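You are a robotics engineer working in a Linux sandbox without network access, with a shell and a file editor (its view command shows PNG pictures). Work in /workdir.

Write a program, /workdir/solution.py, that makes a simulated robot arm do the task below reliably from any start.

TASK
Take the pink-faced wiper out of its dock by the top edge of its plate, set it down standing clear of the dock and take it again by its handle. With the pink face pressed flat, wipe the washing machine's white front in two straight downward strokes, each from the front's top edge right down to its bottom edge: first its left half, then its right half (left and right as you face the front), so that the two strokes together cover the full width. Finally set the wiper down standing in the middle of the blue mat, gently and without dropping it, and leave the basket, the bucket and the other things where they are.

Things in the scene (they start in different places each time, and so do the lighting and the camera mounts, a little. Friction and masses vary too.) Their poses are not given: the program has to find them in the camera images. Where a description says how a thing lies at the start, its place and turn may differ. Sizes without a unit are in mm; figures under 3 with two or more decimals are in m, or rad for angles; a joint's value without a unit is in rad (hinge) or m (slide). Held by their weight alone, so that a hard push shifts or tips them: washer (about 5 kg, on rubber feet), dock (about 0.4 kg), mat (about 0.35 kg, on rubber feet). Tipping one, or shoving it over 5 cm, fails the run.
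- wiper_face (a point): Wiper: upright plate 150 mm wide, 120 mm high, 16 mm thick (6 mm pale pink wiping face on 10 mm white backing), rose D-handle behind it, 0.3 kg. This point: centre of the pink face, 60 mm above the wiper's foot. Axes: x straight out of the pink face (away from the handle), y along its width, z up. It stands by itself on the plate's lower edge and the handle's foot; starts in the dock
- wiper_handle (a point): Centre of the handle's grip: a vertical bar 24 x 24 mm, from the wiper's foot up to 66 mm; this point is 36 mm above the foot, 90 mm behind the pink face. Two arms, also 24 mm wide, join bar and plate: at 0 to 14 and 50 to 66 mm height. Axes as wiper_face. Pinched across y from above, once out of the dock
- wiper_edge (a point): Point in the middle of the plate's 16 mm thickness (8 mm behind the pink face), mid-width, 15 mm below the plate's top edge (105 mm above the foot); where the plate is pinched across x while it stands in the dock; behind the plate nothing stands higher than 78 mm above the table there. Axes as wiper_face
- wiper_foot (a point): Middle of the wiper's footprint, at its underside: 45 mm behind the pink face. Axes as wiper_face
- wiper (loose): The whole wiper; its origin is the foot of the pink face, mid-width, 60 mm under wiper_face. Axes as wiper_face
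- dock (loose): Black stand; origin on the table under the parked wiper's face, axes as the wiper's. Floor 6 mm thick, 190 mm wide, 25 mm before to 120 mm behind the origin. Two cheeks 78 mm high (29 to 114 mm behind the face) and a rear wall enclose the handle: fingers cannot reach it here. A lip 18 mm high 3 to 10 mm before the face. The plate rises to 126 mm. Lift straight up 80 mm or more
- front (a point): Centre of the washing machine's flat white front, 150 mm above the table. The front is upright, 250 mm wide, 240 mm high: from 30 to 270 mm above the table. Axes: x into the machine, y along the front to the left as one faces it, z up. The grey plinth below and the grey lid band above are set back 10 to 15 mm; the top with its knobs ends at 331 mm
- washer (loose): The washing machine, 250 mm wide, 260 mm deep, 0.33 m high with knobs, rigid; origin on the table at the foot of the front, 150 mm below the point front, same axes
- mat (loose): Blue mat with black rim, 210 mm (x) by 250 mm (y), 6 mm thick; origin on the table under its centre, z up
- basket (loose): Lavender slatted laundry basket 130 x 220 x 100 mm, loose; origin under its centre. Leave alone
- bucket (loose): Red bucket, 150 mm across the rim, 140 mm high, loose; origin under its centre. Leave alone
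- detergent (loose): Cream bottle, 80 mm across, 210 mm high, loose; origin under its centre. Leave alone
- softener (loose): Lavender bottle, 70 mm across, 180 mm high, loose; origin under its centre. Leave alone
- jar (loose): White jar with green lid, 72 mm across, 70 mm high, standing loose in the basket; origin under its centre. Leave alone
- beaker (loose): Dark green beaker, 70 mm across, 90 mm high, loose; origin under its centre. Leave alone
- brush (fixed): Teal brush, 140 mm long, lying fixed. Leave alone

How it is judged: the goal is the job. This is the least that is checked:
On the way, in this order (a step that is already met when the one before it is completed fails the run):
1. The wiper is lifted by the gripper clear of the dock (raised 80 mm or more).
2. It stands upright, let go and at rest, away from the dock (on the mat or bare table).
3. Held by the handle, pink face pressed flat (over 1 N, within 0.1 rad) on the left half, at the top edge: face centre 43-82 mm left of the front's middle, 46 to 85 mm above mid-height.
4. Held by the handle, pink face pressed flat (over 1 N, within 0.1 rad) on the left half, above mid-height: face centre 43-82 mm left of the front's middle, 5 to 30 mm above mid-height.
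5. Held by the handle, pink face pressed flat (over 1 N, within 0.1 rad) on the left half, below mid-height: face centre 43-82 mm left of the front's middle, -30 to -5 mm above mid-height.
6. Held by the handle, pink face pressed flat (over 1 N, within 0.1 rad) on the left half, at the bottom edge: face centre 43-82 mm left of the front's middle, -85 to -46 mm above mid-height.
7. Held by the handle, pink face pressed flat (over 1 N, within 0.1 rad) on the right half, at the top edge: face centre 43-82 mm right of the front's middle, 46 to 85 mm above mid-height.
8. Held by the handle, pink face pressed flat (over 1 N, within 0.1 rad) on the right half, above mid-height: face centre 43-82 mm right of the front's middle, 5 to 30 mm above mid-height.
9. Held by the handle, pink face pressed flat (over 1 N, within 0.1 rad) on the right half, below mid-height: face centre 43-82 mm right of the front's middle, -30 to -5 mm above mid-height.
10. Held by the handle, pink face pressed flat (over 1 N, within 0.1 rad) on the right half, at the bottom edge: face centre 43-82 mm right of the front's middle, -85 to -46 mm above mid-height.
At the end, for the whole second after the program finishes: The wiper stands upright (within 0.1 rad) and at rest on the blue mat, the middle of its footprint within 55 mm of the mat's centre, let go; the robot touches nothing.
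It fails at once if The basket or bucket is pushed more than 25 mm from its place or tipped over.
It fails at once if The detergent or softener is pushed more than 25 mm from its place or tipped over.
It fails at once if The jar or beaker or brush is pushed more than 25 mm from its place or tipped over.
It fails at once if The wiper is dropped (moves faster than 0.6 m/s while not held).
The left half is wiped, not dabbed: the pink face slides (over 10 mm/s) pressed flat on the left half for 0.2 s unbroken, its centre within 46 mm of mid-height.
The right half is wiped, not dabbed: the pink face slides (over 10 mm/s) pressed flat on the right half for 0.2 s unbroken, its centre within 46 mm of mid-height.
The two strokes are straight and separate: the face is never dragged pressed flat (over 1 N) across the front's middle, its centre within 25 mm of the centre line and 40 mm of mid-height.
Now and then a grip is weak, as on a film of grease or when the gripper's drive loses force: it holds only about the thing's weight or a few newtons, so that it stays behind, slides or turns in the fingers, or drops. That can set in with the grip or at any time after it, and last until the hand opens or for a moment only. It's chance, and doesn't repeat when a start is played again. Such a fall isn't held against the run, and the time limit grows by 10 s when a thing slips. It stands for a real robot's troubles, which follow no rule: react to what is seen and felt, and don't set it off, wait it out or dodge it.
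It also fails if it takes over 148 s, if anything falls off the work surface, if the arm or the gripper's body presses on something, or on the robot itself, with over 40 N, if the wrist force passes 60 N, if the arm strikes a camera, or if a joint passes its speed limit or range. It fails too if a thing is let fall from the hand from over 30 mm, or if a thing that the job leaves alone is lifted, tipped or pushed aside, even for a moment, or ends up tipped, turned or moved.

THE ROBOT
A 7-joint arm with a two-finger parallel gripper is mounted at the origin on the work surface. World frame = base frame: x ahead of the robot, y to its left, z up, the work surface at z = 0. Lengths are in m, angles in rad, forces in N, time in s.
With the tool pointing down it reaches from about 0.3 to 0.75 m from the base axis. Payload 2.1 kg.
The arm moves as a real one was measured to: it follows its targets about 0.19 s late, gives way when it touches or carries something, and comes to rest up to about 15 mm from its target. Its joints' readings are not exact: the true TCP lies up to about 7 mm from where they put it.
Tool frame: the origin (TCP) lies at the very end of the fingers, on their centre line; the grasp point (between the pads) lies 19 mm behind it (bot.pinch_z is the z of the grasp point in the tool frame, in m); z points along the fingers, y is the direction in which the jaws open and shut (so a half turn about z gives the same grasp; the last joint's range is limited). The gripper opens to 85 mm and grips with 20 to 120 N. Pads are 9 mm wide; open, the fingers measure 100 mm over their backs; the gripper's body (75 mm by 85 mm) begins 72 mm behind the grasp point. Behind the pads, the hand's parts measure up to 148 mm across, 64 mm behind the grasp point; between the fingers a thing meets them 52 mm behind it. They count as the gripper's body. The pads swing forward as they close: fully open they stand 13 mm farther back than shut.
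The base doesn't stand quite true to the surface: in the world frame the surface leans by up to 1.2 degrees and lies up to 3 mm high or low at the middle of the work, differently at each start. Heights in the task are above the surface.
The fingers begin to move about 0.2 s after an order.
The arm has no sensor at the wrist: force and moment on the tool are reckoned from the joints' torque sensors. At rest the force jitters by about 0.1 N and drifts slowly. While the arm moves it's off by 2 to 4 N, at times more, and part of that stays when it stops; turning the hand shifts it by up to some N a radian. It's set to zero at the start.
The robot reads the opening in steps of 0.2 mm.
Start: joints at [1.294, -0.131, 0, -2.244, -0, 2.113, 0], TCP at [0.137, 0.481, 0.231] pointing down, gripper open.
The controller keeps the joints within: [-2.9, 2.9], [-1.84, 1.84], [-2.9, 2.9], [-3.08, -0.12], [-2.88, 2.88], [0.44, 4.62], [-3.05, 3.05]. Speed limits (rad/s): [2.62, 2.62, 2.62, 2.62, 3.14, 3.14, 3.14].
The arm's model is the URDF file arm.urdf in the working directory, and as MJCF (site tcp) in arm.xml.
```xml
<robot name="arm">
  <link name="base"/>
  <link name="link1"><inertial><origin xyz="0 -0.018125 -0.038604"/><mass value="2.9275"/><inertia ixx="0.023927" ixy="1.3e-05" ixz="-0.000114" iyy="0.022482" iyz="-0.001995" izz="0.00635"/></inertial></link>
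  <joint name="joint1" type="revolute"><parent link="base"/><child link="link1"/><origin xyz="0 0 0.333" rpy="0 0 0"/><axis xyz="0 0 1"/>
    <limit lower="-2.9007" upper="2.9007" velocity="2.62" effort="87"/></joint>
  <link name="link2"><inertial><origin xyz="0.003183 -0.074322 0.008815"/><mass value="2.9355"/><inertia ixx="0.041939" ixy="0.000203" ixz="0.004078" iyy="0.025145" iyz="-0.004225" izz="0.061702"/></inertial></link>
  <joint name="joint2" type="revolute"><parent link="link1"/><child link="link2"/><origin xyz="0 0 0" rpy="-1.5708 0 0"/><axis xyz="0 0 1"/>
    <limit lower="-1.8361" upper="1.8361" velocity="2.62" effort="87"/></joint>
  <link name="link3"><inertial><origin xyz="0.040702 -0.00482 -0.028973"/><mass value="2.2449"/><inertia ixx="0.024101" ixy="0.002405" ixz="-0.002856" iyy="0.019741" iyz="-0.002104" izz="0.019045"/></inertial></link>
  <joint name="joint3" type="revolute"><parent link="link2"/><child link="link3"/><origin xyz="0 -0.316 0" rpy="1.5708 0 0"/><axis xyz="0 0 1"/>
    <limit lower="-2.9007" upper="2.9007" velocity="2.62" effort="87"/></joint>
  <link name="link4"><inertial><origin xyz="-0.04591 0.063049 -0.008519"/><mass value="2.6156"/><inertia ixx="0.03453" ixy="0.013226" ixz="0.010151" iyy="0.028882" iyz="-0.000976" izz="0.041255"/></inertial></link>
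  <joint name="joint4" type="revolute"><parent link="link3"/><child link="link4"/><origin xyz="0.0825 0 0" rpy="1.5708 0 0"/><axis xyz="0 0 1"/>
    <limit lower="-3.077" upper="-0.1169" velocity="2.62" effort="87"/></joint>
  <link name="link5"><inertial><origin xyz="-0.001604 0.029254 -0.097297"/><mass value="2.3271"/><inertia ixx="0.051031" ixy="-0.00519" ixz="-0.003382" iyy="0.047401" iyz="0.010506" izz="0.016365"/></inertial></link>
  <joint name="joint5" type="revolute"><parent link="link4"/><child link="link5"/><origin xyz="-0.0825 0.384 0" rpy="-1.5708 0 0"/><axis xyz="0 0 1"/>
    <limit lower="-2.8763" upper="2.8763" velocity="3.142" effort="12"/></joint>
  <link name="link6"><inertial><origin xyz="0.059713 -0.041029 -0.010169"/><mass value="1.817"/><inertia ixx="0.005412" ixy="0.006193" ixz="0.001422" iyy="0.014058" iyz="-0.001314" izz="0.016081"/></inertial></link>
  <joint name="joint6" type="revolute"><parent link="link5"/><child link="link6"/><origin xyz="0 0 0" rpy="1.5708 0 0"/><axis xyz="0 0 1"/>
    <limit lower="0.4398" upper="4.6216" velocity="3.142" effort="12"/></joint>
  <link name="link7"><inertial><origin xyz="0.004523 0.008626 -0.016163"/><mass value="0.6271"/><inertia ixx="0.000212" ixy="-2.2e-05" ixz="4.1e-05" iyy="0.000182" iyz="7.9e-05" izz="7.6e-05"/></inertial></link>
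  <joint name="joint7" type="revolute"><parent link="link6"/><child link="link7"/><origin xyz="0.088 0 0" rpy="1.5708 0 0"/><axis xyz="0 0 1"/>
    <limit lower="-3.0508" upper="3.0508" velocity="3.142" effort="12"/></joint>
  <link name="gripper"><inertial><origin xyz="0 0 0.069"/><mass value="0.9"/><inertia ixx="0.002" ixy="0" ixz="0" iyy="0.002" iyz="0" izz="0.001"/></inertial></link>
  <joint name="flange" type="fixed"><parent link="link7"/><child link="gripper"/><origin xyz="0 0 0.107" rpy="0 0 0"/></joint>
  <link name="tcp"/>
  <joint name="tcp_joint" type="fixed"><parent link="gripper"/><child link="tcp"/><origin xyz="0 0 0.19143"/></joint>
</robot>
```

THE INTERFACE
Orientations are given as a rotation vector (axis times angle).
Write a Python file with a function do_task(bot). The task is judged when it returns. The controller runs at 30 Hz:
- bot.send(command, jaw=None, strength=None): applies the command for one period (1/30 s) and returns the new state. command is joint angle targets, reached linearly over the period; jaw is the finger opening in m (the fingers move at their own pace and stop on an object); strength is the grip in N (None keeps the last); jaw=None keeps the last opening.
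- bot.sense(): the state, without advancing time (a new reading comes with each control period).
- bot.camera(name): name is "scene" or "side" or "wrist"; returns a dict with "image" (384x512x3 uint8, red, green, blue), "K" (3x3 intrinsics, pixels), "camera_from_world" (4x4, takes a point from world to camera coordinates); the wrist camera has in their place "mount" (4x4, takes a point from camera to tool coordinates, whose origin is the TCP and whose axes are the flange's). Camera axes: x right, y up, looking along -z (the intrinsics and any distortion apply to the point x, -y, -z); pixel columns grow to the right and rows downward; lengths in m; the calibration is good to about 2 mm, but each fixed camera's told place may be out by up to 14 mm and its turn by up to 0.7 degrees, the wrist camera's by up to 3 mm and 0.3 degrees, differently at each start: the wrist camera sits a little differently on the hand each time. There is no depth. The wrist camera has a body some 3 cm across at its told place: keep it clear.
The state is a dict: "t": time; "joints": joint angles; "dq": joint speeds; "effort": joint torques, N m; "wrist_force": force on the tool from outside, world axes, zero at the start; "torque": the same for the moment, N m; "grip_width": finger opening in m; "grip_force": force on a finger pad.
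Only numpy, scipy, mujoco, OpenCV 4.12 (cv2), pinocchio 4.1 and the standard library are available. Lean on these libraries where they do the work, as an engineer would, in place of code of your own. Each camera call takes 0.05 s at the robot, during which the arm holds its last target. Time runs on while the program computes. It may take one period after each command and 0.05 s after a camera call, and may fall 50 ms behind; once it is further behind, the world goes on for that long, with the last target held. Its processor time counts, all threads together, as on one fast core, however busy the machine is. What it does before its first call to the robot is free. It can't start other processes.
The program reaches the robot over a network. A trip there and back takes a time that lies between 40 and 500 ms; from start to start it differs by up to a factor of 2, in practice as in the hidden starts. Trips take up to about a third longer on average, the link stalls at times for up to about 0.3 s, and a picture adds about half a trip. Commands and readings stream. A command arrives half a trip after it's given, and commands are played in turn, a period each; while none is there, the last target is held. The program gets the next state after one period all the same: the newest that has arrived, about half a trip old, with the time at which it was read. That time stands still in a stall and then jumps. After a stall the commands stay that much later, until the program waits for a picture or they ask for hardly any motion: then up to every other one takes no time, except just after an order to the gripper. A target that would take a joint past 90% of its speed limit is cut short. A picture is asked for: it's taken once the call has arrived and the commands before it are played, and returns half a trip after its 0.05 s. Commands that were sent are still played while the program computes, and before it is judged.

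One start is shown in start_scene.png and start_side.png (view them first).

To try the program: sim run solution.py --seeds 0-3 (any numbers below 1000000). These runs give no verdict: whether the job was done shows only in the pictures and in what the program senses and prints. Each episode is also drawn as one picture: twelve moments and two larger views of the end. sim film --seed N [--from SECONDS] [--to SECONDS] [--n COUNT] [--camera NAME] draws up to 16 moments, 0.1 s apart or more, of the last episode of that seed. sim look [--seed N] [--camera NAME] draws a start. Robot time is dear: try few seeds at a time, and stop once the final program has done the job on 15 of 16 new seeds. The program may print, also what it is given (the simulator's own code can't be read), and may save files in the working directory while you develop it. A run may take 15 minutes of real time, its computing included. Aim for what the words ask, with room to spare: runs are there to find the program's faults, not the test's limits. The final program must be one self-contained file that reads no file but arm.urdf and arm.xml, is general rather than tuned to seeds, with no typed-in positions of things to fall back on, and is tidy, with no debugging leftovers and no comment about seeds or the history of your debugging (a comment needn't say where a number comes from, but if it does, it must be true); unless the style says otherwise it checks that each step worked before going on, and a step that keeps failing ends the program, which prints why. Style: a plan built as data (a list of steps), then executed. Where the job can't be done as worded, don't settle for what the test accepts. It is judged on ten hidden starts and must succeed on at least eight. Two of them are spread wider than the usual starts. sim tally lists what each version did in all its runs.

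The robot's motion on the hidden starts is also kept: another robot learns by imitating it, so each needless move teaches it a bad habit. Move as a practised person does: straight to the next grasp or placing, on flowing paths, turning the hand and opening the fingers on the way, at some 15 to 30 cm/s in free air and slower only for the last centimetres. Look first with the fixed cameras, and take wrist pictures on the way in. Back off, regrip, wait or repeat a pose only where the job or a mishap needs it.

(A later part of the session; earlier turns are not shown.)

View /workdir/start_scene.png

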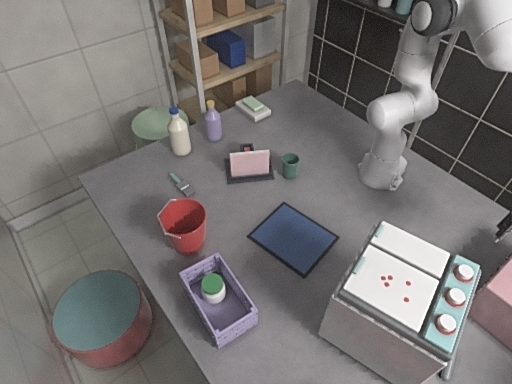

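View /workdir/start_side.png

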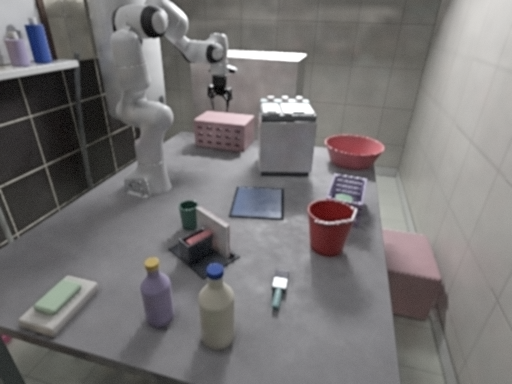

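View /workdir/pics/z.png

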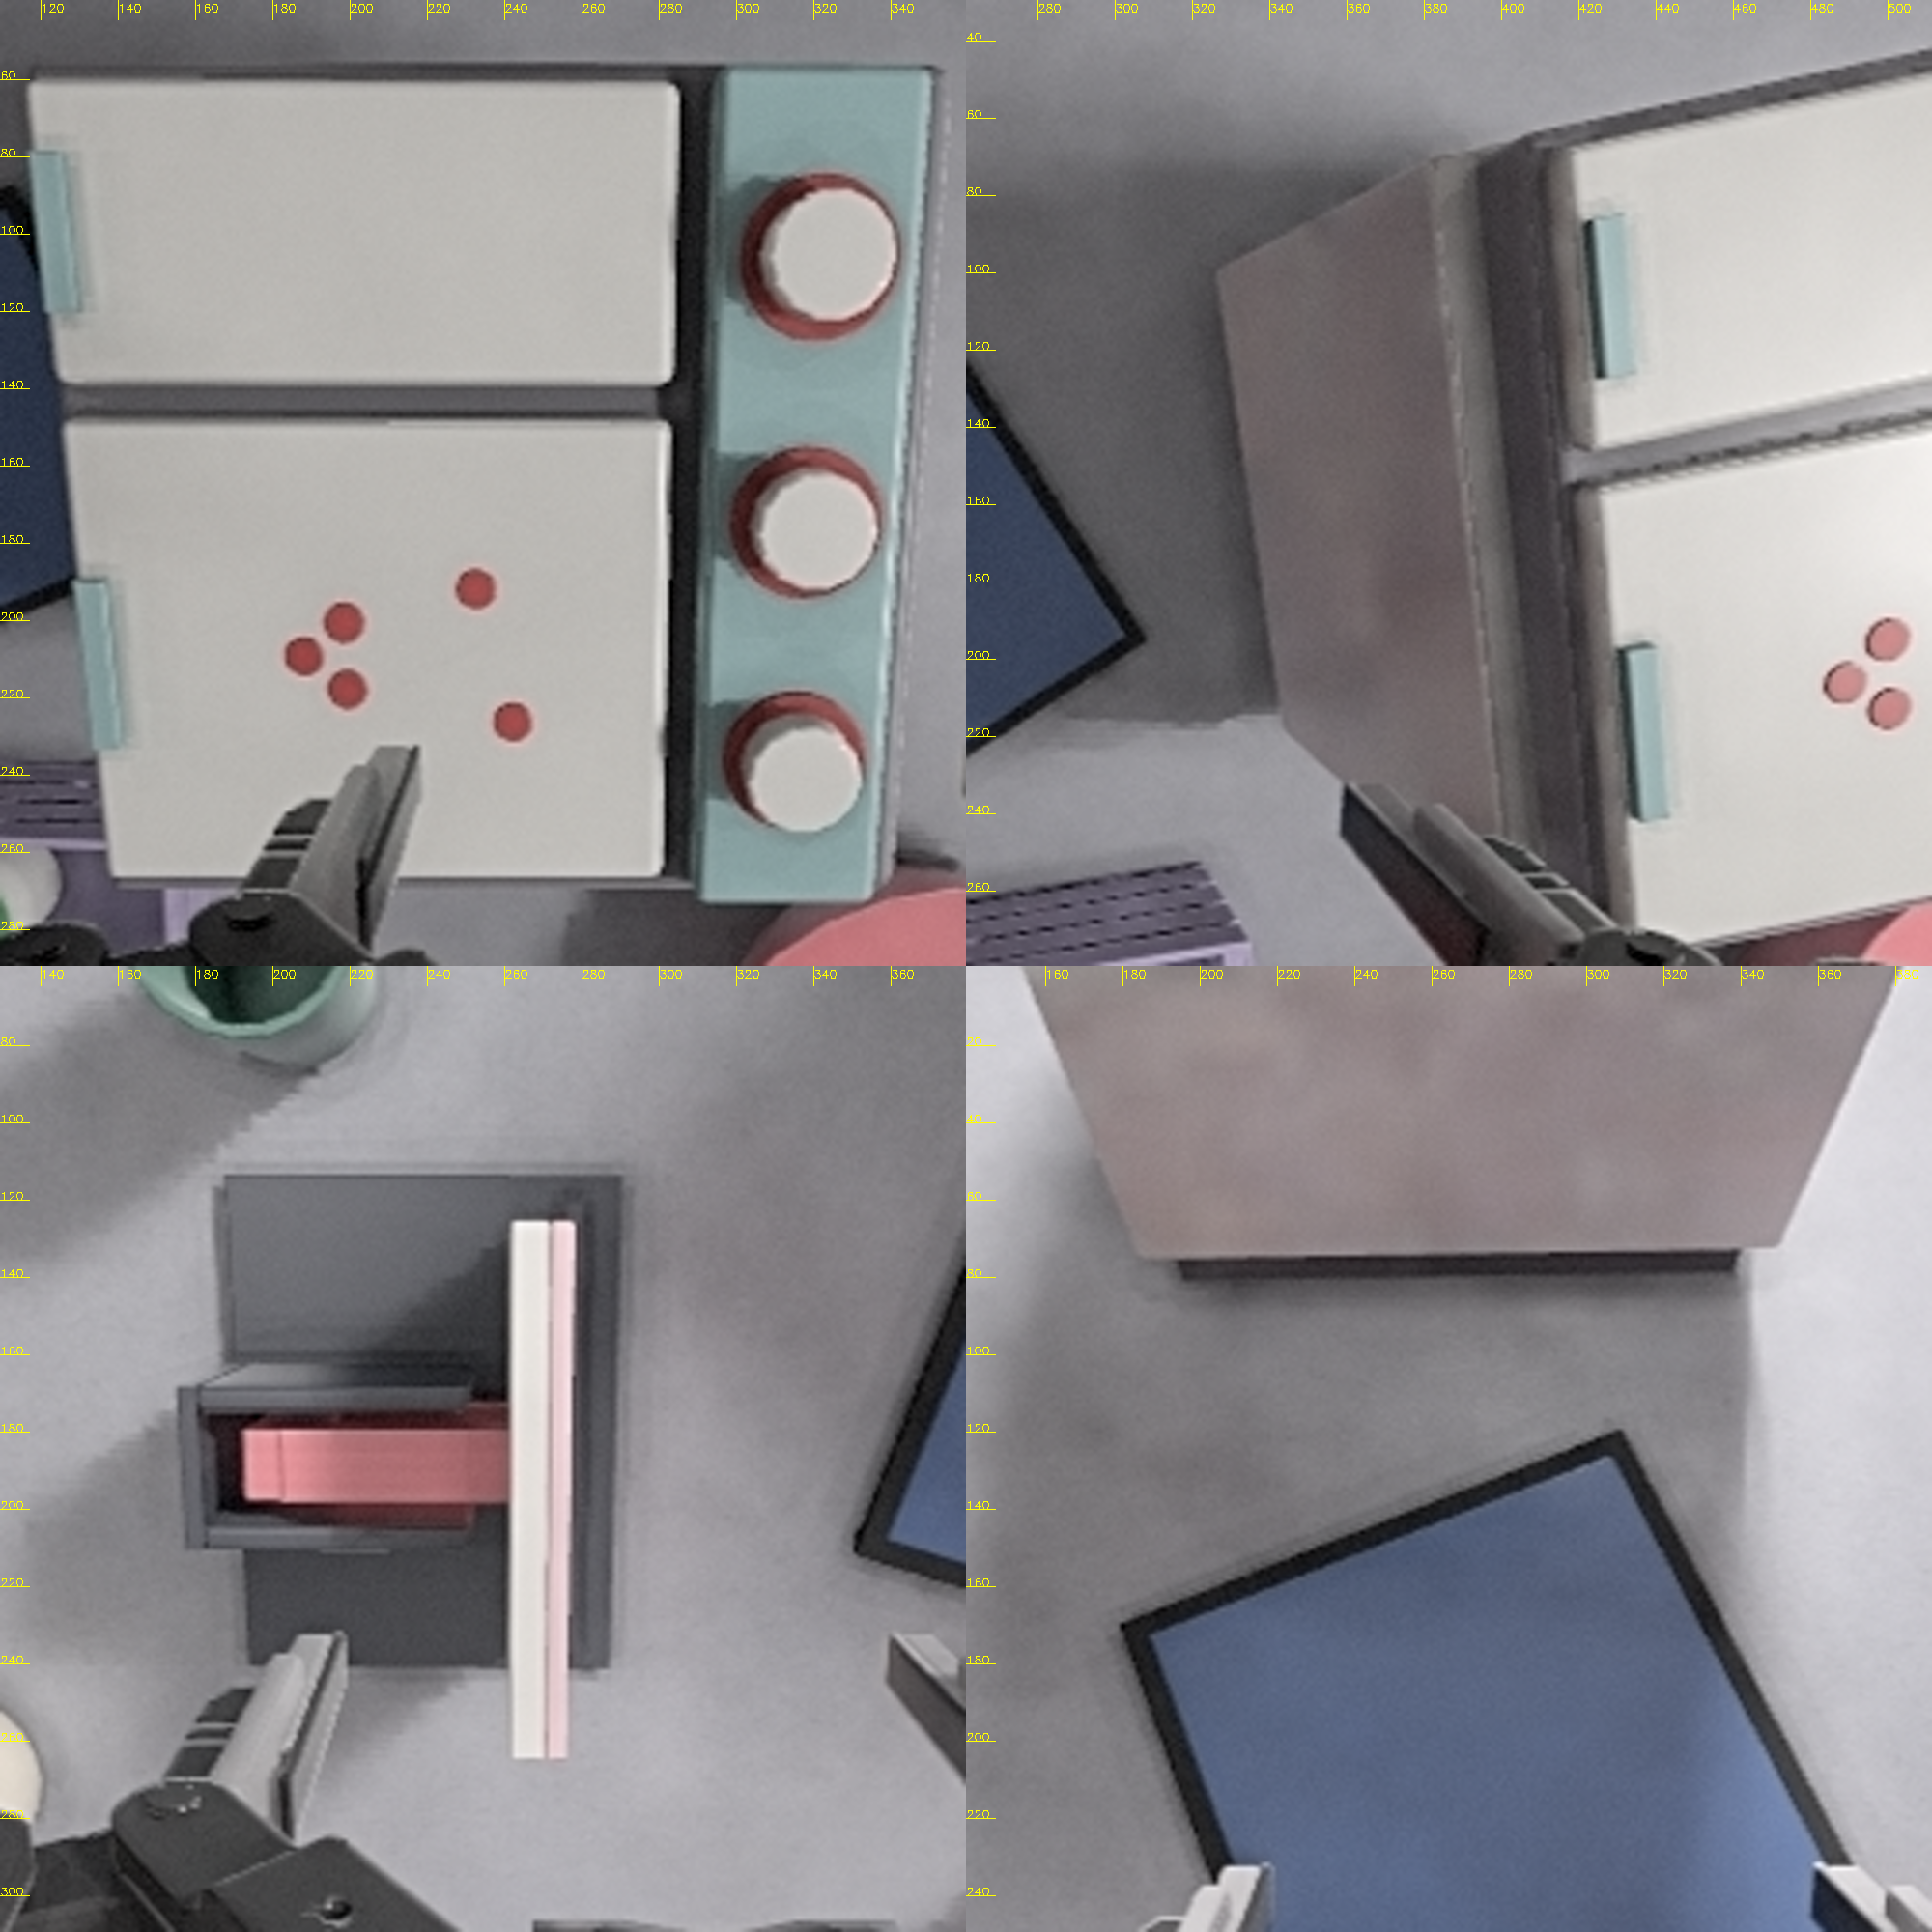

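```bash
cd /workdir; cat >> dev/meas.py <<'E'
np.set_printoptions(precision=4,suppress=True)
def cam(i):
    n,c,s,k=pics[i]; p,R,_=fk(s['joints']); T=np.eye(4);T[:3,:3]=R;T[:3,3]=p; return T@c['mount'],c['K']
org={2:(110,40,0,0),3:(262,30,966,0),4:(130,60,0,966),5:(140,0,966,966)}
def ray(i,X,Y):
    x0,y0,a,b=org[i]; u=x0+(X-a)/3.864-.5; v=y0+(Y-b)/3.864-.5
    T,K=cam(i); d=np.linalg.solve(K,[u,v,1])*[1,-1,-1]; d=T[:3,:3]@d; return T[:3,3],d/np.linalg.norm(d)
def onz(i,X,Y,z): o,d=ray(i,X,Y); return o+d*(z-o[2])/d[2]
def tri(*obs):
    A=0;b=0
    for ob in obs: o,d=ray(*ob); P=np.eye(3)-np.outer(d,d); A=A+P;b=b+P@o
    return np.linalg.solve(A,b)
bl=tri((3,1218,268),(5,1141,1256)); br=tri((3,1285,735),(5,1779,1246)); print('front bottom',bl,br,np.linalg.norm(bl-br))
o=(bl+br)/2-[0,0,.03]; y=(bl-br); y[2]=0;y/=np.linalg.norm(y); R=np.array([np.cross(y,[0,0,1]),y,[0,0,1]])
L=lambda p:R@(p-o)
print(o)
for n,a,b in [('dot',(2,303,656),(3,1844,682)),('dot',(2,344,622),(3,1888,638)),('lid',(2,27,80),(3,1572,153)),('lid',(2,57,383),(3,1594,447)),('lid',(2,63,422),(3,1598,490)),('lid',(2,111,877),(3,1635,950)),('tab',(2,66,150),(3,1624,212))]: print(n,L(tri(a,b)))
zt=tri((2,57,383),(3,1594,447))[2]
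for p in [(680,84),(675,384),(671,421),(663,877),(476,588),(512,722)]: print('lid',L(onz(2,*p,zt)))
for p in [(723,68),(932,68),(699,902),(873,902),(836,254),(820,530),(805,777)]: print('panel',L(onz(2,*p,zt+.01)))
for p in [(1180,1281),(1738,1271)]: print('plinth',L(onz(5,*p,o[2])))
print('band',L(onz(3,1535,133,zt-.008)),L(onz(3,1436,157,o[2]+.27)))
a,b=onz(5,1119,1626,.006),onz(5,1621,1430,.006);c,d=onz(5,1149,1636,.006),onz(5,1611,1456,.006);print('mat',np.linalg.norm(a-b),np.linalg.norm(c-d))
a,b=onz(4,575,1221,.126),onz(4,568,1758,.126); print('plate',np.linalg.norm(a-b)); o=(a+b)/2*[1,1,0]; y=(a-b)/np.linalg.norm(a-b);R=np.array([np.cross(y,[0,0,1]),y,[0,0,1]])
for n,p,z in [('floor',(225,1176),.006),('floor',(622,1176),.006),('floor',(610,1667),.006),('cheek',(179,1388),.078),('cheek',(470,1388),.078),('cheek',(470,1410),.078),('in',(203,1410),.078),('cheek',(187,1548),.078),('handle',(243,1430),.072),('handle',(246,1501),.072),('lip',(586,1190),.018)]: print(n,L(onz(4,*p,z)))
E
python3 dev/meas.py
```

```text
front bottom [0.4018 0.12   0.0286] [0.6431 0.1645 0.0383] 0.24558109024887181
[0.5224 0.1423 0.0035]
dot [ 0.0866 -0.0408  0.3061]
dot [ 0.0991 -0.0304  0.3055]
lid [0.0222 0.1144 0.3014]
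lid [0.0222 0.0381 0.304 ]
lid [0.0226 0.0268 0.3041]
lid [ 0.0237 -0.1118  0.3091]
tab [0.0321 0.0972 0.3051]
lid [0.1929 0.1102 0.304 ]
lid [0.1938 0.0337 0.304 ]
lid [0.193  0.0234 0.304 ]
lid [ 0.1944 -0.1199  0.304 ]
lid [ 0.1372 -0.0255  0.304 ]
lid [ 0.1473 -0.0676  0.304 ]
panel [0.2028 0.1121 0.314 ]
panel [0.2548 0.1123 0.314 ]
panel [ 0.2049 -0.1226  0.314 ]
panel [ 0.2584 -0.1221  0.314 ]
panel [0.2339 0.068  0.314 ]
panel [ 0.2345 -0.0054  0.314 ]
panel [ 0.2349 -0.0804  0.314 ]
plinth [0.0066 0.1155 0.    ]
plinth [ 0.0137 -0.1128  0.    ]
band [0.0168 0.1248 0.296 ] [0.003  0.1266 0.27  ]
mat 0.20638994396182492 0.1890551190488228
plate 0.14983009259175722
floor [-0.1188  0.0913  0.006 ]
floor [0.0243 0.0908 0.006 ]
floor [ 0.024  -0.0989  0.006 ]
cheek [-0.1188  0.0251  0.078 ]
cheek [-0.0287  0.0249  0.078 ]
cheek [-0.0288  0.018   0.078 ]
in [-0.1118  0.0182  0.078 ]
cheek [-0.12   -0.0266  0.078 ]
handle [-0.1013  0.0107  0.072 ]
handle [-0.1017 -0.0126  0.072 ]
lip [0.0105 0.0857 0.018 ]
```

```bash
cd /workdir; cat > dev/p0_head.py <<'E'
"""Undock a wiper, regrasp it by its handle, wipe a washer's front, stand it on the mat.

Things are box models, found by colour and refined on their edges. The arm is driven
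through a model of its joint impedance, which cancels lag and friction and sets contact
forces. The job is the list PLAN at the end of the file, run by do_task.

Poses are 4x4 matrices; lengths are in m, angles in rad.
"""
import itertools
import os
from collections import deque, namedtuple

import cv2
import mujoco
import numpy as np
from scipy.ndimage import gaussian_filter1d
from scipy.spatial.transform import Rotation

cv2.setNumThreads(1)
X, Y, Z = np.eye(3)


# ---------------------------------------------------------------- geometry

def pose(position=(0, 0, 0), rotvec=(0, 0, 0)):
    T = np.eye(4)
    T[:3, :3] = cv2.Rodrigues(np.array(rotvec, float))[0]
    T[:3, 3] = position
    return T


def inverse(T):
    out = np.eye(4)
    out[:3, :3] = T[:3, :3].T
    out[:3, 3] = -T[:3, 3] @ T[:3, :3]
    return out


def apply(T, points):
    return np.asarray(points) @ T[:3, :3].T + T[:3, 3]


def nudged(T, shift=(0, 0, 0), turn=(0, 0, 0)):
    """T shifted and turned about its own origin, in world axes."""
    out = pose(T[:3, 3] + shift, turn)
    out[:3, :3] = out[:3, :3] @ T[:3, :3]
    return out


def difference(A, B):
    """The shift and turn that take B to A, in world axes."""
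    return np.r_[A[:3, 3] - B[:3, 3], Rotation.from_matrix(A[:3, :3] @ B[:3, :3].T).as_rotvec()]


def heading(T):
    return np.arctan2(T[1, 0], T[0, 0])


def wrap(angle):
    return (angle + np.pi) % (2 * np.pi) - np.pi


def norm(v):
    return np.linalg.norm(v, axis=-1)


def spread(half, step):
    n = int(round(half / step))
    return np.arange(-n, n + 1) * step


E
cat > dev/p1_vision.py <<'E'
# ---------------------------------------------------------------- models

TABLE, BLACK, GREY, WHITE, PINK, ROSE, RED, BLUE, TEAL, GREEN, LILAC, CREAM, HAND = range(13)


class Body:
    """Painted boxes (paint, x0, x1, y0, y1, z0, z1 in mm), sampled on edges and faces."""

    def __init__(self, boxes, step=12, round_=False):
        boxes = np.array(boxes, float)
        self.paint = boxes[:, 0].astype(int)
        self.lo, self.hi = boxes[:, 1::2] / 1000, boxes[:, 2::2] / 1000
        self.round = round_
        edges, skin = [], []
        for paint, lo, hi in zip(self.paint, self.lo, self.hi):
            ticks = []
            for a, b in zip(lo, hi):
                n = max(1, round(1000 * (b - a) / step))
                ticks.append(a + (np.arange(n) + 0.5) / n * (b - a))
            ends = list(zip(lo, hi))
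            for k, axis in enumerate(np.eye(3)):
                along = [ticks[i] if i == k else ends[i] for i in range(3)]
                if len(ticks[k]) > 1:
                    edges += [(*p, *axis) for p in itertools.product(*along)]
                across = [ends[i] if i == k else ticks[i] for i in range(3)]
                skin += [(*p, paint) for p in itertools.product(*across)]
        edges, skin = np.array(edges), np.array(skin)
        self.edge, self.tangent = edges[:, :3], edges[:, 3:]
        self.skin, self.skin_paint = skin[:, :3], skin[:, 3].astype(int)
        self.corners = np.array([p for lo, hi in zip(self.lo, self.hi)
                                 for p in itertools.product(*zip(lo, hi))])

    def distance(self, points):
        """Distance from points in the body's frame to the body (0 inside)."""
        p = points[:, None]
        gap = np.maximum(np.maximum(self.lo - p, p - self.hi), 0)
        if self.round:
            gap[..., 0] = np.maximum(norm(p[..., :2]) - self.hi[:, 0], 0)
            gap[..., 1] = 0
        return norm(gap).min(1)


def upright_round(paint, width, height):
    r = width / 2
    return Body([(paint, -r, r, -r, r, 0, height)], step=width / 5, round_=True)


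WIPER_BOXES = [(PINK, -6, 0, -75, 75, 0, 120), (WHITE, -16, -6, -75, 75, 0, 120),
               (ROSE, -102, -78, -12, 12, 0, 66), (ROSE, -78, -16, -12, 12, 0, 14),
               (ROSE, -78, -16, -12, 12, 50, 66)]
WIPER = Body(WIPER_BOXES, step=9)
DOCK = Body([(BLACK, -120, 25, -95, 95, 0, 6), (BLACK, 3, 10, -85, 85, 6, 18),
             (BLACK, -114, -29, 18, 26, 6, 78), (BLACK, -114, -29, -26, -18, 6, 78),
             (BLACK, -120, -112, -26, 26, 6, 78)])
WASHER = Body([(WHITE, 0, 260, -125, 125, 30, 270), (GREY, 10, 250, -115, 115, 0, 30),
               (GREY, 15, 260, -122, 122, 270, 296), (WHITE, 20, 192, 38, 116, 296, 304),
               (WHITE, 20, 192, -116, 28, 296, 304), (TEAL, 203, 257, -118, 118, 296, 314)],
              step=16)
MAT = Body([(BLACK, -105, 105, -125, 125, 0, 5.8), (BLUE, -97, 97, -117, 117, 1, 6)], step=16)
BASKET = Body([(LILAC, -65, 65, -110, 110, 0, 100)], step=25)
BUCKET = upright_round(RED, 150, 140)
BEAKER = upright_round(GREEN, 70, 90)
SOFTENER = upright_round(LILAC, 70, 180)
DETERGENT = upright_round(CREAM, 80, 210)

DOCK_SEAT = pose([0, 0, 0.006])
MAT_TOP = 0.006
FOOT = np.array([-0.045, 0, 0])
FACE = np.array([0, 0, 0.060])
WIPER_MIDDLE = np.array([-0.030, 0, 0.050])


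def hand_outline(opening):
    """What the fingers and knuckles hide, in the tool frame."""
    w = 500 * opening
    return Body([(HAND, -12, 12, w - 3, w + 18, -60, 3 - w / 4),
                 (HAND, -12, 12, -w - 18, 3 - w, -60, 3 - w / 4),
                 (HAND, -21, 21, -w - 45, w + 45, -110, -44 - w / 4)], step=60)


# ---------------------------------------------------------------- vision

def between(value, lo, hi, soft):
    return np.clip(np.minimum(value - lo, hi - value) / soft + 0.5, 0, 1)


class View:
    """One picture. Its camera frame has x right, y down and z ahead."""

    def __init__(self, shot, tool=None):
        mount = inverse(shot["camera_from_world"]) if tool is None else tool @ shot["mount"]
        self.pose = np.asarray(mount) @ np.diag([1.0, -1, -1, 1])
        self.tool = tool
        self.focal, self.centre = np.diag(shot["K"])[:2], np.asarray(shot["K"])[:2, 2]
        self.rgb = cv2.GaussianBlur(shot["image"].astype(np.float32), (0, 0), 0.7)
        self.size = np.array(self.rgb.shape[1::-1])
        R, G, B = cv2.split(self.rgb + 4)
        self.red, self.blue = (R - G) / (R + G), (B - G) / (B + G)
        grey = (R + G + B) / 3
        self.light = grey / np.median(grey[40:300:4, 100:400:4])
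        self.tones = cv2.merge([grey, 1.2 * (R - G), 1.2 * (B - G)])
        self.maps = {}

    def likeness(self, paint):
        """How much each pixel looks like a paint, from 0 to 1."""
        if paint not in self.maps:
            red, blue, light = {
                BLACK: ((-.12, .12), (-.12, .12), (-1, .62)),
                GREY: ((-.1, .1), (-.1, .1), (-1, .85)),
                WHITE: ((-.03, .04), (-.05, .03), (1.15, 9)),
                PINK: ((.045, .135), (-.015, .045), (.6, 9)),
                ROSE: ((.13, .40), (-.04, .07), (.35, 9)),
                RED: ((.36, 2), (-.15, .15), (0, 9)),
                BLUE: ((-.25, -.035), (.05, .3), (.25, 9)),
                TEAL: ((-.2, -.035), (-.03, .03), (.95, 9)),
                GREEN: ((-.7, -.13), (-.16, -.02), (.15, 1.3)),
                LILAC: ((.02, .2), (.075, .3), (.3, 9)),
                CREAM: ((-.005, .09), (-.16, -.035), (.9, 9))}[paint]
            self.maps[paint] = (between(self.red, *red, .02) * between(self.blue, *blue, .02)
                                * between(self.light, *light, .2))
        return self.maps[paint]

    def project(self, points):
        return points[..., :2] / np.maximum(points[..., 2:], 1e-3) * self.focal + self.centre

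    def rays(self, pixels):
        return np.c_[(pixels - self.centre) / self.focal, np.ones(len(pixels))]

    def contains(self, pixels, margin):
        return ((pixels > margin) & (pixels < self.size - 1 - margin)).all(-1)


def sample(image, pixels):
    """Bilinear lookup at a 2-D array of pixels; zero outside the image."""
    return cv2.remap(image, pixels.astype(np.float32), None, cv2.INTER_LINEAR)


def cast(rays, placed):
    """Depth, paint and normal of what rays first meet among bodies in the camera frame."""
    n = len(rays)
    depth, paint, normal = np.full(n, 9.0), np.full(n, TABLE), np.zeros((n, 3))
    for body, T in placed.items():
        origin = inverse(T)[:3, 3]
        slope = 1 / (rays @ T[:3, :3] + 1e-12).T
        for lo, hi, box_paint in zip(body.lo, body.hi, body.paint):
            a, b = (lo - origin)[:, None] * slope, (hi - origin)[:, None] * slope
            enters = np.minimum(a, b)
            near = enters.max(0)
            hit = np.flatnonzero((near < np.maximum(a, b).min(0)) & (near > 0) & (near < depth))
            axis = enters[:, hit].argmax(0)
            depth[hit], paint[hit] = near[hit], box_paint
            normal[hit] = -T[:3, axis].T * np.sign(slope[axis, hit])[:, None]
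    return depth, paint, normal


def unhidden(view, points, placed):
    """Which points (camera frame) are in the picture with nothing before them."""
    pixels = view.project(points)
    inside = view.contains(pixels, 4) & (points[:, 2] > 0.03)
    inside[inside] = cast(view.rays(pixels[inside]), placed)[0] > points[inside, 2] - 0.0007
    return inside


def colour_search(cameras, parts, starts, half, step, count=250):
    """The start pose and level shift under which parts best cover their own paints.

    cameras are (view, camera pose) pairs, parts maps bodies to poses in the start's frame.
    Returns the score (0 to 1) and the pose."""
    shifts = np.array([(x, y, 0) for x in spread(half, step) for y in spread(half, step)])
    points = np.vstack([apply(T, body.skin) for body, T in parts.items()])
    paints = np.concatenate([body.skin_paint for body in parts])
    kinds = np.unique(paints)
    draw = np.random.default_rng(0).permutation
    chosen = np.concatenate([draw(np.flatnonzero(paints == k))[:count] for k in kinds])
    points, paints = points[chosen], paints[chosen]
    best = (-1, starts[0])
    for start in starts:
        total, weight = np.zeros(len(shifts)), 0.0
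        for view, camera in cameras:
            T = inverse(camera) @ start
            local = apply(T, points)
            seen = unhidden(view, local, {body: T @ P for body, P in parts.items()})
            pixels = view.project((shifts @ camera[:3, :3])[:, None] + local[seen])
            for kind in kinds:
                mine = paints[seen] == kind
                if mine.any():
                    share = np.sqrt(mine.sum()) * (0.4 if kind in (WHITE, GREY) else 1)
                    total += share * sample(view.likeness(kind), pixels[:, mine]).mean(1)
                    weight += share
        total /= max(weight, 8)
        k = np.argmax(total - 0.05 * norm(shifts))
        if total[k] > best[0]:
            best = (total[k], nudged(start, shifts[k]))
    return best


def colour_fit(cameras, parts, T, half, swing):
    """Coarse to fine colour search within half (m) and swing (rad) of T."""
    while True:
        starts = [nudged(T, turn=a * Z) for a in spread(swing, swing / 2)] if swing else [T]
        score, T = colour_search(cameras, parts, starts, half, half / 4)
        if half < 0.013:
            return score, T
        half, swing = half / 2.5, swing / 2.5


def blobs(view, camera, paint, height, least=25):
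    """Middles of the largest patches of a paint around the arm, taken to lie at a height."""
    mask = cv2.morphologyEx((view.likeness(paint) > 0.5).astype(np.uint8), cv2.MORPH_OPEN,
                            np.ones((3, 3), np.uint8))
    _, _, stats, middles = cv2.connectedComponentsWithStats(mask)
    area = stats[1:, cv2.CC_STAT_AREA]
    rays = view.rays(middles[1:]) @ camera[:3, :3].T
    points = camera[:3, 3] + rays * ((height - camera[2, 3]) / rays[:, 2:])
    near = (area >= least) & (rays[:, 2] < 0) & (norm(points[:, :2]) < 0.98) & (points[:, 0] > 0.15)
    return points[near][np.argsort(-area[near])][:4]


BRIGHTNESS = {BLACK: 0, GREY: 1, BLUE: 2, TABLE: 3, ROSE: 3, TEAL: 4, PINK: 4, WHITE: 4}
RANK = np.array([BRIGHTNESS.get(paint, 3) for paint in range(HAND + 1)])


def match_edges(view, body, placed, reach):
    """Pair a body's visible edge samples with image edges at most reach pixels away.

    Returns the samples, their image normals, the pixels found and how many were visible."""
    T = placed[body]
    index = np.flatnonzero(unhidden(view, apply(T, body.edge), placed))
    points = body.edge[index]
    pixels = view.project(apply(T, points))
    along = view.project(apply(T, points + 0.001 * body.tangent[index])) - pixels
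    along /= norm(along)[:, None] + 1e-9
    across = along[:, ::-1] * [1, -1]
    (_, paint_a, face_a), (_, paint_b, face_b) = (
        cast(view.rays(pixels + side * across), placed) for side in (-1.0, 1.0))
    rank_a, rank_b = RANK[paint_a], RANK[paint_b]
    crease = (paint_a == paint_b) & (rank_a > 2) & (norm(face_a - face_b) > 0.5)
    real = (((paint_a != paint_b) | crease) & (paint_a != HAND) & (paint_b != HAND)
            & view.contains(pixels, reach + 2))
    if not real.any():
        return points[real], across[real], pixels[real], 0
    sign = (np.sign(rank_b - rank_a) * (np.minimum(rank_a, rank_b) < 2))[real]
    points, pixels, along, across = points[real], pixels[real], along[real], across[real]

    offsets = spread(reach + 1, 0.5)
    line = pixels[:, None] + offsets[:, None] * across[:, None]
    profile = sum(sample(view.tones, line + s * along[:, None]) for s in (-1.5, 0, 1.5)) / 3
    slope = profile[:, 2:] - profile[:, :-2]
    strength = norm(slope) * (slope[..., 0] * sign[:, None] >= 0)
    left, mid, right = strength[:, :-2], strength[:, 1:-1], strength[:, 2:]
    offsets = offsets[2:-2]
    peaks = ((mid >= left) & (mid > right) & (mid > 2.5)) * np.sqrt(mid)
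    peaks = peaks * np.exp(-0.5 * (offsets / reach) ** 2)
    rows, k = np.arange(len(points)), peaks.argmax(1)
    left, mid, right = left[rows, k], mid[rows, k], right[rows, k]
    offset = offsets[k] + 0.25 * (right - left) / np.maximum(2 * mid - left - right, 1e-6)
    found = peaks[rows, k] > 0
    return points[found], across[found], (pixels + offset[:, None] * across)[found], len(found)


def edge_fit(sight, targets, mean, information, start, reaches):
    """Robust Gauss-Newton fit of parameters to the edges of the target bodies.

    sight(x) lists (view, {body: pose in the camera frame}); mean and information are the
    prior. Returns x, its information and, per body, the share of edges that agree."""
    x = start.copy()
    for reach in reaches:
        matches = [(i, body, *match_edges(view, body, placed, reach))
                   for i, (view, placed) in enumerate(sight(x))
                   for body in targets if body in placed]

        def misses(x):
            seen = sight(x)
            return [((seen[i][0].project(apply(seen[i][1][body], points)) - found) * across).sum(1)
                    for i, body, points, across, found, _ in matches]

        miss = np.concatenate(misses(x))
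        J = np.stack([(np.concatenate(misses(x + 1e-5 * e)) - miss) / 1e-5
                      for e in np.eye(len(x))], 1)
        step = np.zeros(len(x))
        for scale in (reach, reach / 2, reach / 3, reach / 4):
            weight = 0.4 / (1 + ((miss + J @ step) / max(scale, 0.6)) ** 2) ** 2
            total = information + J.T @ (weight[:, None] * J)
            step = np.linalg.solve(total, information @ (mean - x) - J.T @ (weight * miss))
        x += step
    agree, visible = dict.fromkeys(targets, 0), dict.fromkeys(targets, 0)
    for (_, body, *_, count), miss in zip(matches, misses(x)):
        agree[body] += np.sum(np.abs(miss) < 0.9)
        visible[body] += count
    return x, total, {body: agree[body] / max(visible[body], 20) for body in targets}


class Failure(Exception):
    """A step did not work."""


class World:
    """The table's lean, the things on it and the cameras' errors, filtered over pictures.

    Poses come out as the arm's readings put them at the latest wrist picture."""

    SLOT = {WASHER: 3, MAT: 6, DOCK: 9, "scene": 12, "side": 18, "wrist": 24}
    WRIST_ERROR = np.repeat([0.002, 0.003], 3)

    def __init__(self, views):
        self.x = np.zeros(30)
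        cameras = [(view, view.pose) for view in views.values()]
        for body, parts, paint, anchor, period in (
                (WASHER, {}, TEAL, [0.230, 0, 0.314], 2 * np.pi),
                (MAT, {}, BLUE, [0, 0, MAT_TOP], np.pi),
                (DOCK, {WIPER: DOCK_SEAT}, PINK, [0, 0, 0.070], 2 * np.pi)):
            score, T = self.find(cameras, {body: np.eye(4), **parts}, paint, anchor, period)
            if score < 0.3:
                raise Failure("the washer, the mat and the docked wiper are not all in sight")
            self.x[self.SLOT[body]:][:3] = T[0, 3], T[1, 3], heading(T)
        sigma = np.r_[0.002, 0.012, 0.012, np.tile([0.03, 0.03, 0.15], 3),
                      np.tile(np.repeat([0.006, 0.006], 3), 2), self.WRIST_ERROR]
        self.information = np.diag(sigma ** -2.0)
        self.update(views, (5, 4, 3, 2), docked=True)
        self.clutter = self.find_clutter(views)

    @staticmethod
    def find(cameras, parts, paint, anchor, period, height=None):
        """Best colour match of upright parts around the patches of a paint."""
        spots = blobs(*cameras[0], paint, anchor[2])
        if not len(spots):
            spots = blobs(*cameras[1], paint, anchor[2])
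        turns = np.arange(0, period, 0.26) if period else [0]
        starts = [pose(spot, a * Z) @ pose(-np.array(anchor)) for spot in spots for a in turns]
        if not starts:
            return 0, None
        _, T = colour_search(cameras, parts, starts, 0.036, 0.018, count=90)
        return colour_fit(cameras, parts, T, 0.03, 0.2 if period else 0)

    def find_clutter(self, views):
        cameras = [(view, self.camera(name, view, self.x)) for name, view in views.items()]
        clutter = {}
        for body, period in ((BASKET, np.pi), (BUCKET, 0), (BEAKER, 0), (SOFTENER, 0),
                             (DETERGENT, 0)):
            score, T = self.find(cameras, {body: np.eye(4)}, body.paint[0], body.hi[0] * Z / 2,
                                 period)
            if score > 0.2:
                clutter[body] = T
        return clutter

    @staticmethod
    def surface(x):
        return pose([0.5, 0, x[0]], [x[1], x[2], 0]) @ pose([-0.5, 0, 0])

    def camera(self, name, view, x):
        error = x[self.SLOT[name]:][:6]
        return nudged(view.pose, error[:3], error[3:])

    def things(self, x):
        surface = self.surface(x)
        slots = {body: x[self.SLOT[body]:] for body in (WASHER, MAT, DOCK)}
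        return {body: surface @ pose([s[0], s[1], 0], s[2] * Z) for body, s in slots.items()}

    def update(self, views, reaches, docked=False, carried=None):
        """Fold in pictures. carried: bodies, in the tool frame, that hide part of them."""
        def sight(x):
            things = self.things(x)
            if docked:
                things[WIPER] = things[DOCK] @ DOCK_SEAT
            seen = []
            for name, view in views.items():
                camera = inverse(self.camera(name, view, x))
                placed = {body: camera @ T for body, T in things.items()}
                for body, T in (carried or {}).items():
                    placed[body] = inverse(view.pose) @ view.tool @ T
                seen.append((view, placed))
            return seen

        targets = [WASHER, MAT, DOCK, WIPER] if docked else [WASHER, MAT]
        self.x, self.information, self.quality = edge_fit(
            sight, targets, self.x, self.information, self.x, reaches)
E
cat > dev/t1.py <<'E'
exec(open('dev/p0_head.py').read()+open('dev/p1_vision.py').read())
import pickle,time,sys
np.set_printoptions(precision=3,suppress=True,linewidth=170)
def draw(view,placed,f=2,box=(0,0,512,384)):
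    im=cv2.resize(view.rgb.astype(np.uint8)[...,::-1],None,fx=f,fy=f,interpolation=cv2.INTER_CUBIC)
    for b,T in placed.items():
        P=apply(T,b.edge); P=P[unhidden(view,P,placed)]
        for u in view.project(P): cv2.circle(im,tuple(int(v*16) for v in (u+.5)*f-.5),12,(0,255,0),-1,cv2.LINE_AA,4)
    return im[box[1]*f:box[3]*f,box[0]*f:box[2]*f]
if __name__=='__main__':
  ims=[]
  for s in range(12):
    d=pickle.load(open(f'data/s{s}.pkl','rb')); t=time.process_time()
    views={n:View(d[n]) for n in('scene','side')}; w=World(views)
    print(s,'%.2f'%(time.process_time()-t),w.x[:12],w.x[12:24]*1e3,np.array(list(w.quality.values())),len(w.clutter))
    th=w.things(w.x); th[WIPER]=th[DOCK]@DOCK_SEAT; th.update(w.clutter)
    ims.append(np.hstack([draw(v,{b:inverse(w.camera(n,v,w.x))@T for b,T in th.items()},2,bx) for (n,v),bx in zip(views.items(),[(140,94,500,384),(130,70,400,360)])]))
  cv2.imwrite('pics/z.png',np.vstack([np.hstack(ims[i*2:i*2+2]) for i in range(3)]))
  cv2.imwrite('pics/z2.png',np.vstack([np.hstack(ims[i*2:i*2+2]) for i in range(3,6)]))
E
OPENBLAS_NUM_THREADS=1 python3 dev/t1.py
```

View /workdir/pics/z.png

```text
0 1.67 [-0.001  0.005  0.015  0.624  0.22   1.929  0.588 -0.12   2.828  0.218  0.579 -0.623] [ 2.243  0.434  9.698 -4.342  5.374  0.178 -1.035 -0.084  1.786  0.57  -5.188  1.619] [0.668 0.822 0.194 0.5  ] 4
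1 1.54 [ 0.001  0.024 -0.012  0.424  0.157  1.462  0.523 -0.027 -0.224  0.124  0.539 -1.433] [-1.637  3.128 -8.868 -4.009 -3.181  0.131  0.019 -2.843 -2.604  0.458  2.805 -1.318] [0.568 0.965 0.293 0.302] 5
2 1.92 [-0.     0.022 -0.012  0.397  0.263  1.505  0.433 -0.036  2.922  0.116  0.57  -1.084] [ 5.753 -0.75   4.487 -3.431  0.28   2.829 -5.787  1.481 -0.788 -4.877  2.775  5.731] [0.574 0.881 0.211 0.593] 4
3 1.94 [-0.001  0.009 -0.005  0.517  0.15   1.747  0.572 -0.056  0.564  0.163  0.538 -1.363] [ 4.396  0.685  3.498 -1.321  4.655 -0.617 -3.361 -0.709  3.338  1.298 -3.191  5.997] [0.625 0.835 0.197 0.48 ] 4
4 1.81 [ 0.     0.001 -0.002  0.622  0.141  1.501  0.603 -0.13   2.67   0.13   0.535 -1.414] [ 1.027  0.675 -1.909  0.351 -1.588  3.023 -2.522 -0.368 -1.057 -0.384  1.633  0.537] [0.575 0.812 0.329 0.389] 3
5 1.70 [ 0.     0.016 -0.005  0.479  0.271  1.599  0.484  0.046  0.399  0.566 -0.408  0.759] [-1.781  1.423 -0.996  1.761  1.039 -0.59   2.24  -1.734 -1.904 -7.171 -0.439 -3.126] [0.603 0.87  0.912 0.658] 4
6 2.02 [ 0.     0.001 -0.012  0.583  0.1    1.641  0.629 -0.087  2.005  0.168  0.541 -1.362] [ 0.578  4.924  2.127 -3.068  0.871 -4.512 -0.294 -5.2   -4.566 -1.852  1.83   3.863] [0.616 0.511 0.319 0.229] 4
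7 2.09 [ 0.     0.008 -0.023  0.568  0.142  1.571  0.426 -0.098  2.764  0.148  0.547 -1.383] [ 0.707  2.18   0.904 -2.967 -2.301  4.24  -0.754 -1.784 -4.518 -3.599  7.317 -3.7  ] [0.597 0.829 0.436 0.356] 5
8 2.09 [-0.     0.004  0.002  0.457  0.146  1.841  0.522 -0.061  0.068  0.148  0.567 -0.879] [-1.34   1.235  1.805 -1.335  4.59  -2.614  2.277 -2.094  2.342  1.756 -3.754 -0.787] [0.645 0.828 0.172 0.482] 4
9 1.99 [-0.001  0.016  0.021  0.569  0.143  1.843  0.48  -0.028  0.25   0.166  0.555 -1.215] [ 1.505  0.333  5.948 -1.979  4.07   1.12  -1.503 -0.229  3.529 -1.019 -5.954  1.248] [0.678 0.781 0.08  0.276] 4
Traceback (most recent call last):
  File "/workdir/dev/t1.py", line 14, in <module>
    views={n:View(d[n]) for n in('scene','side')}; w=World(views)
                                                     ~~~~~^^^^^^^
  File "<string>", line 385, in __init__
Failure: the washer, the mat and the docked wiper are not all in sight
```

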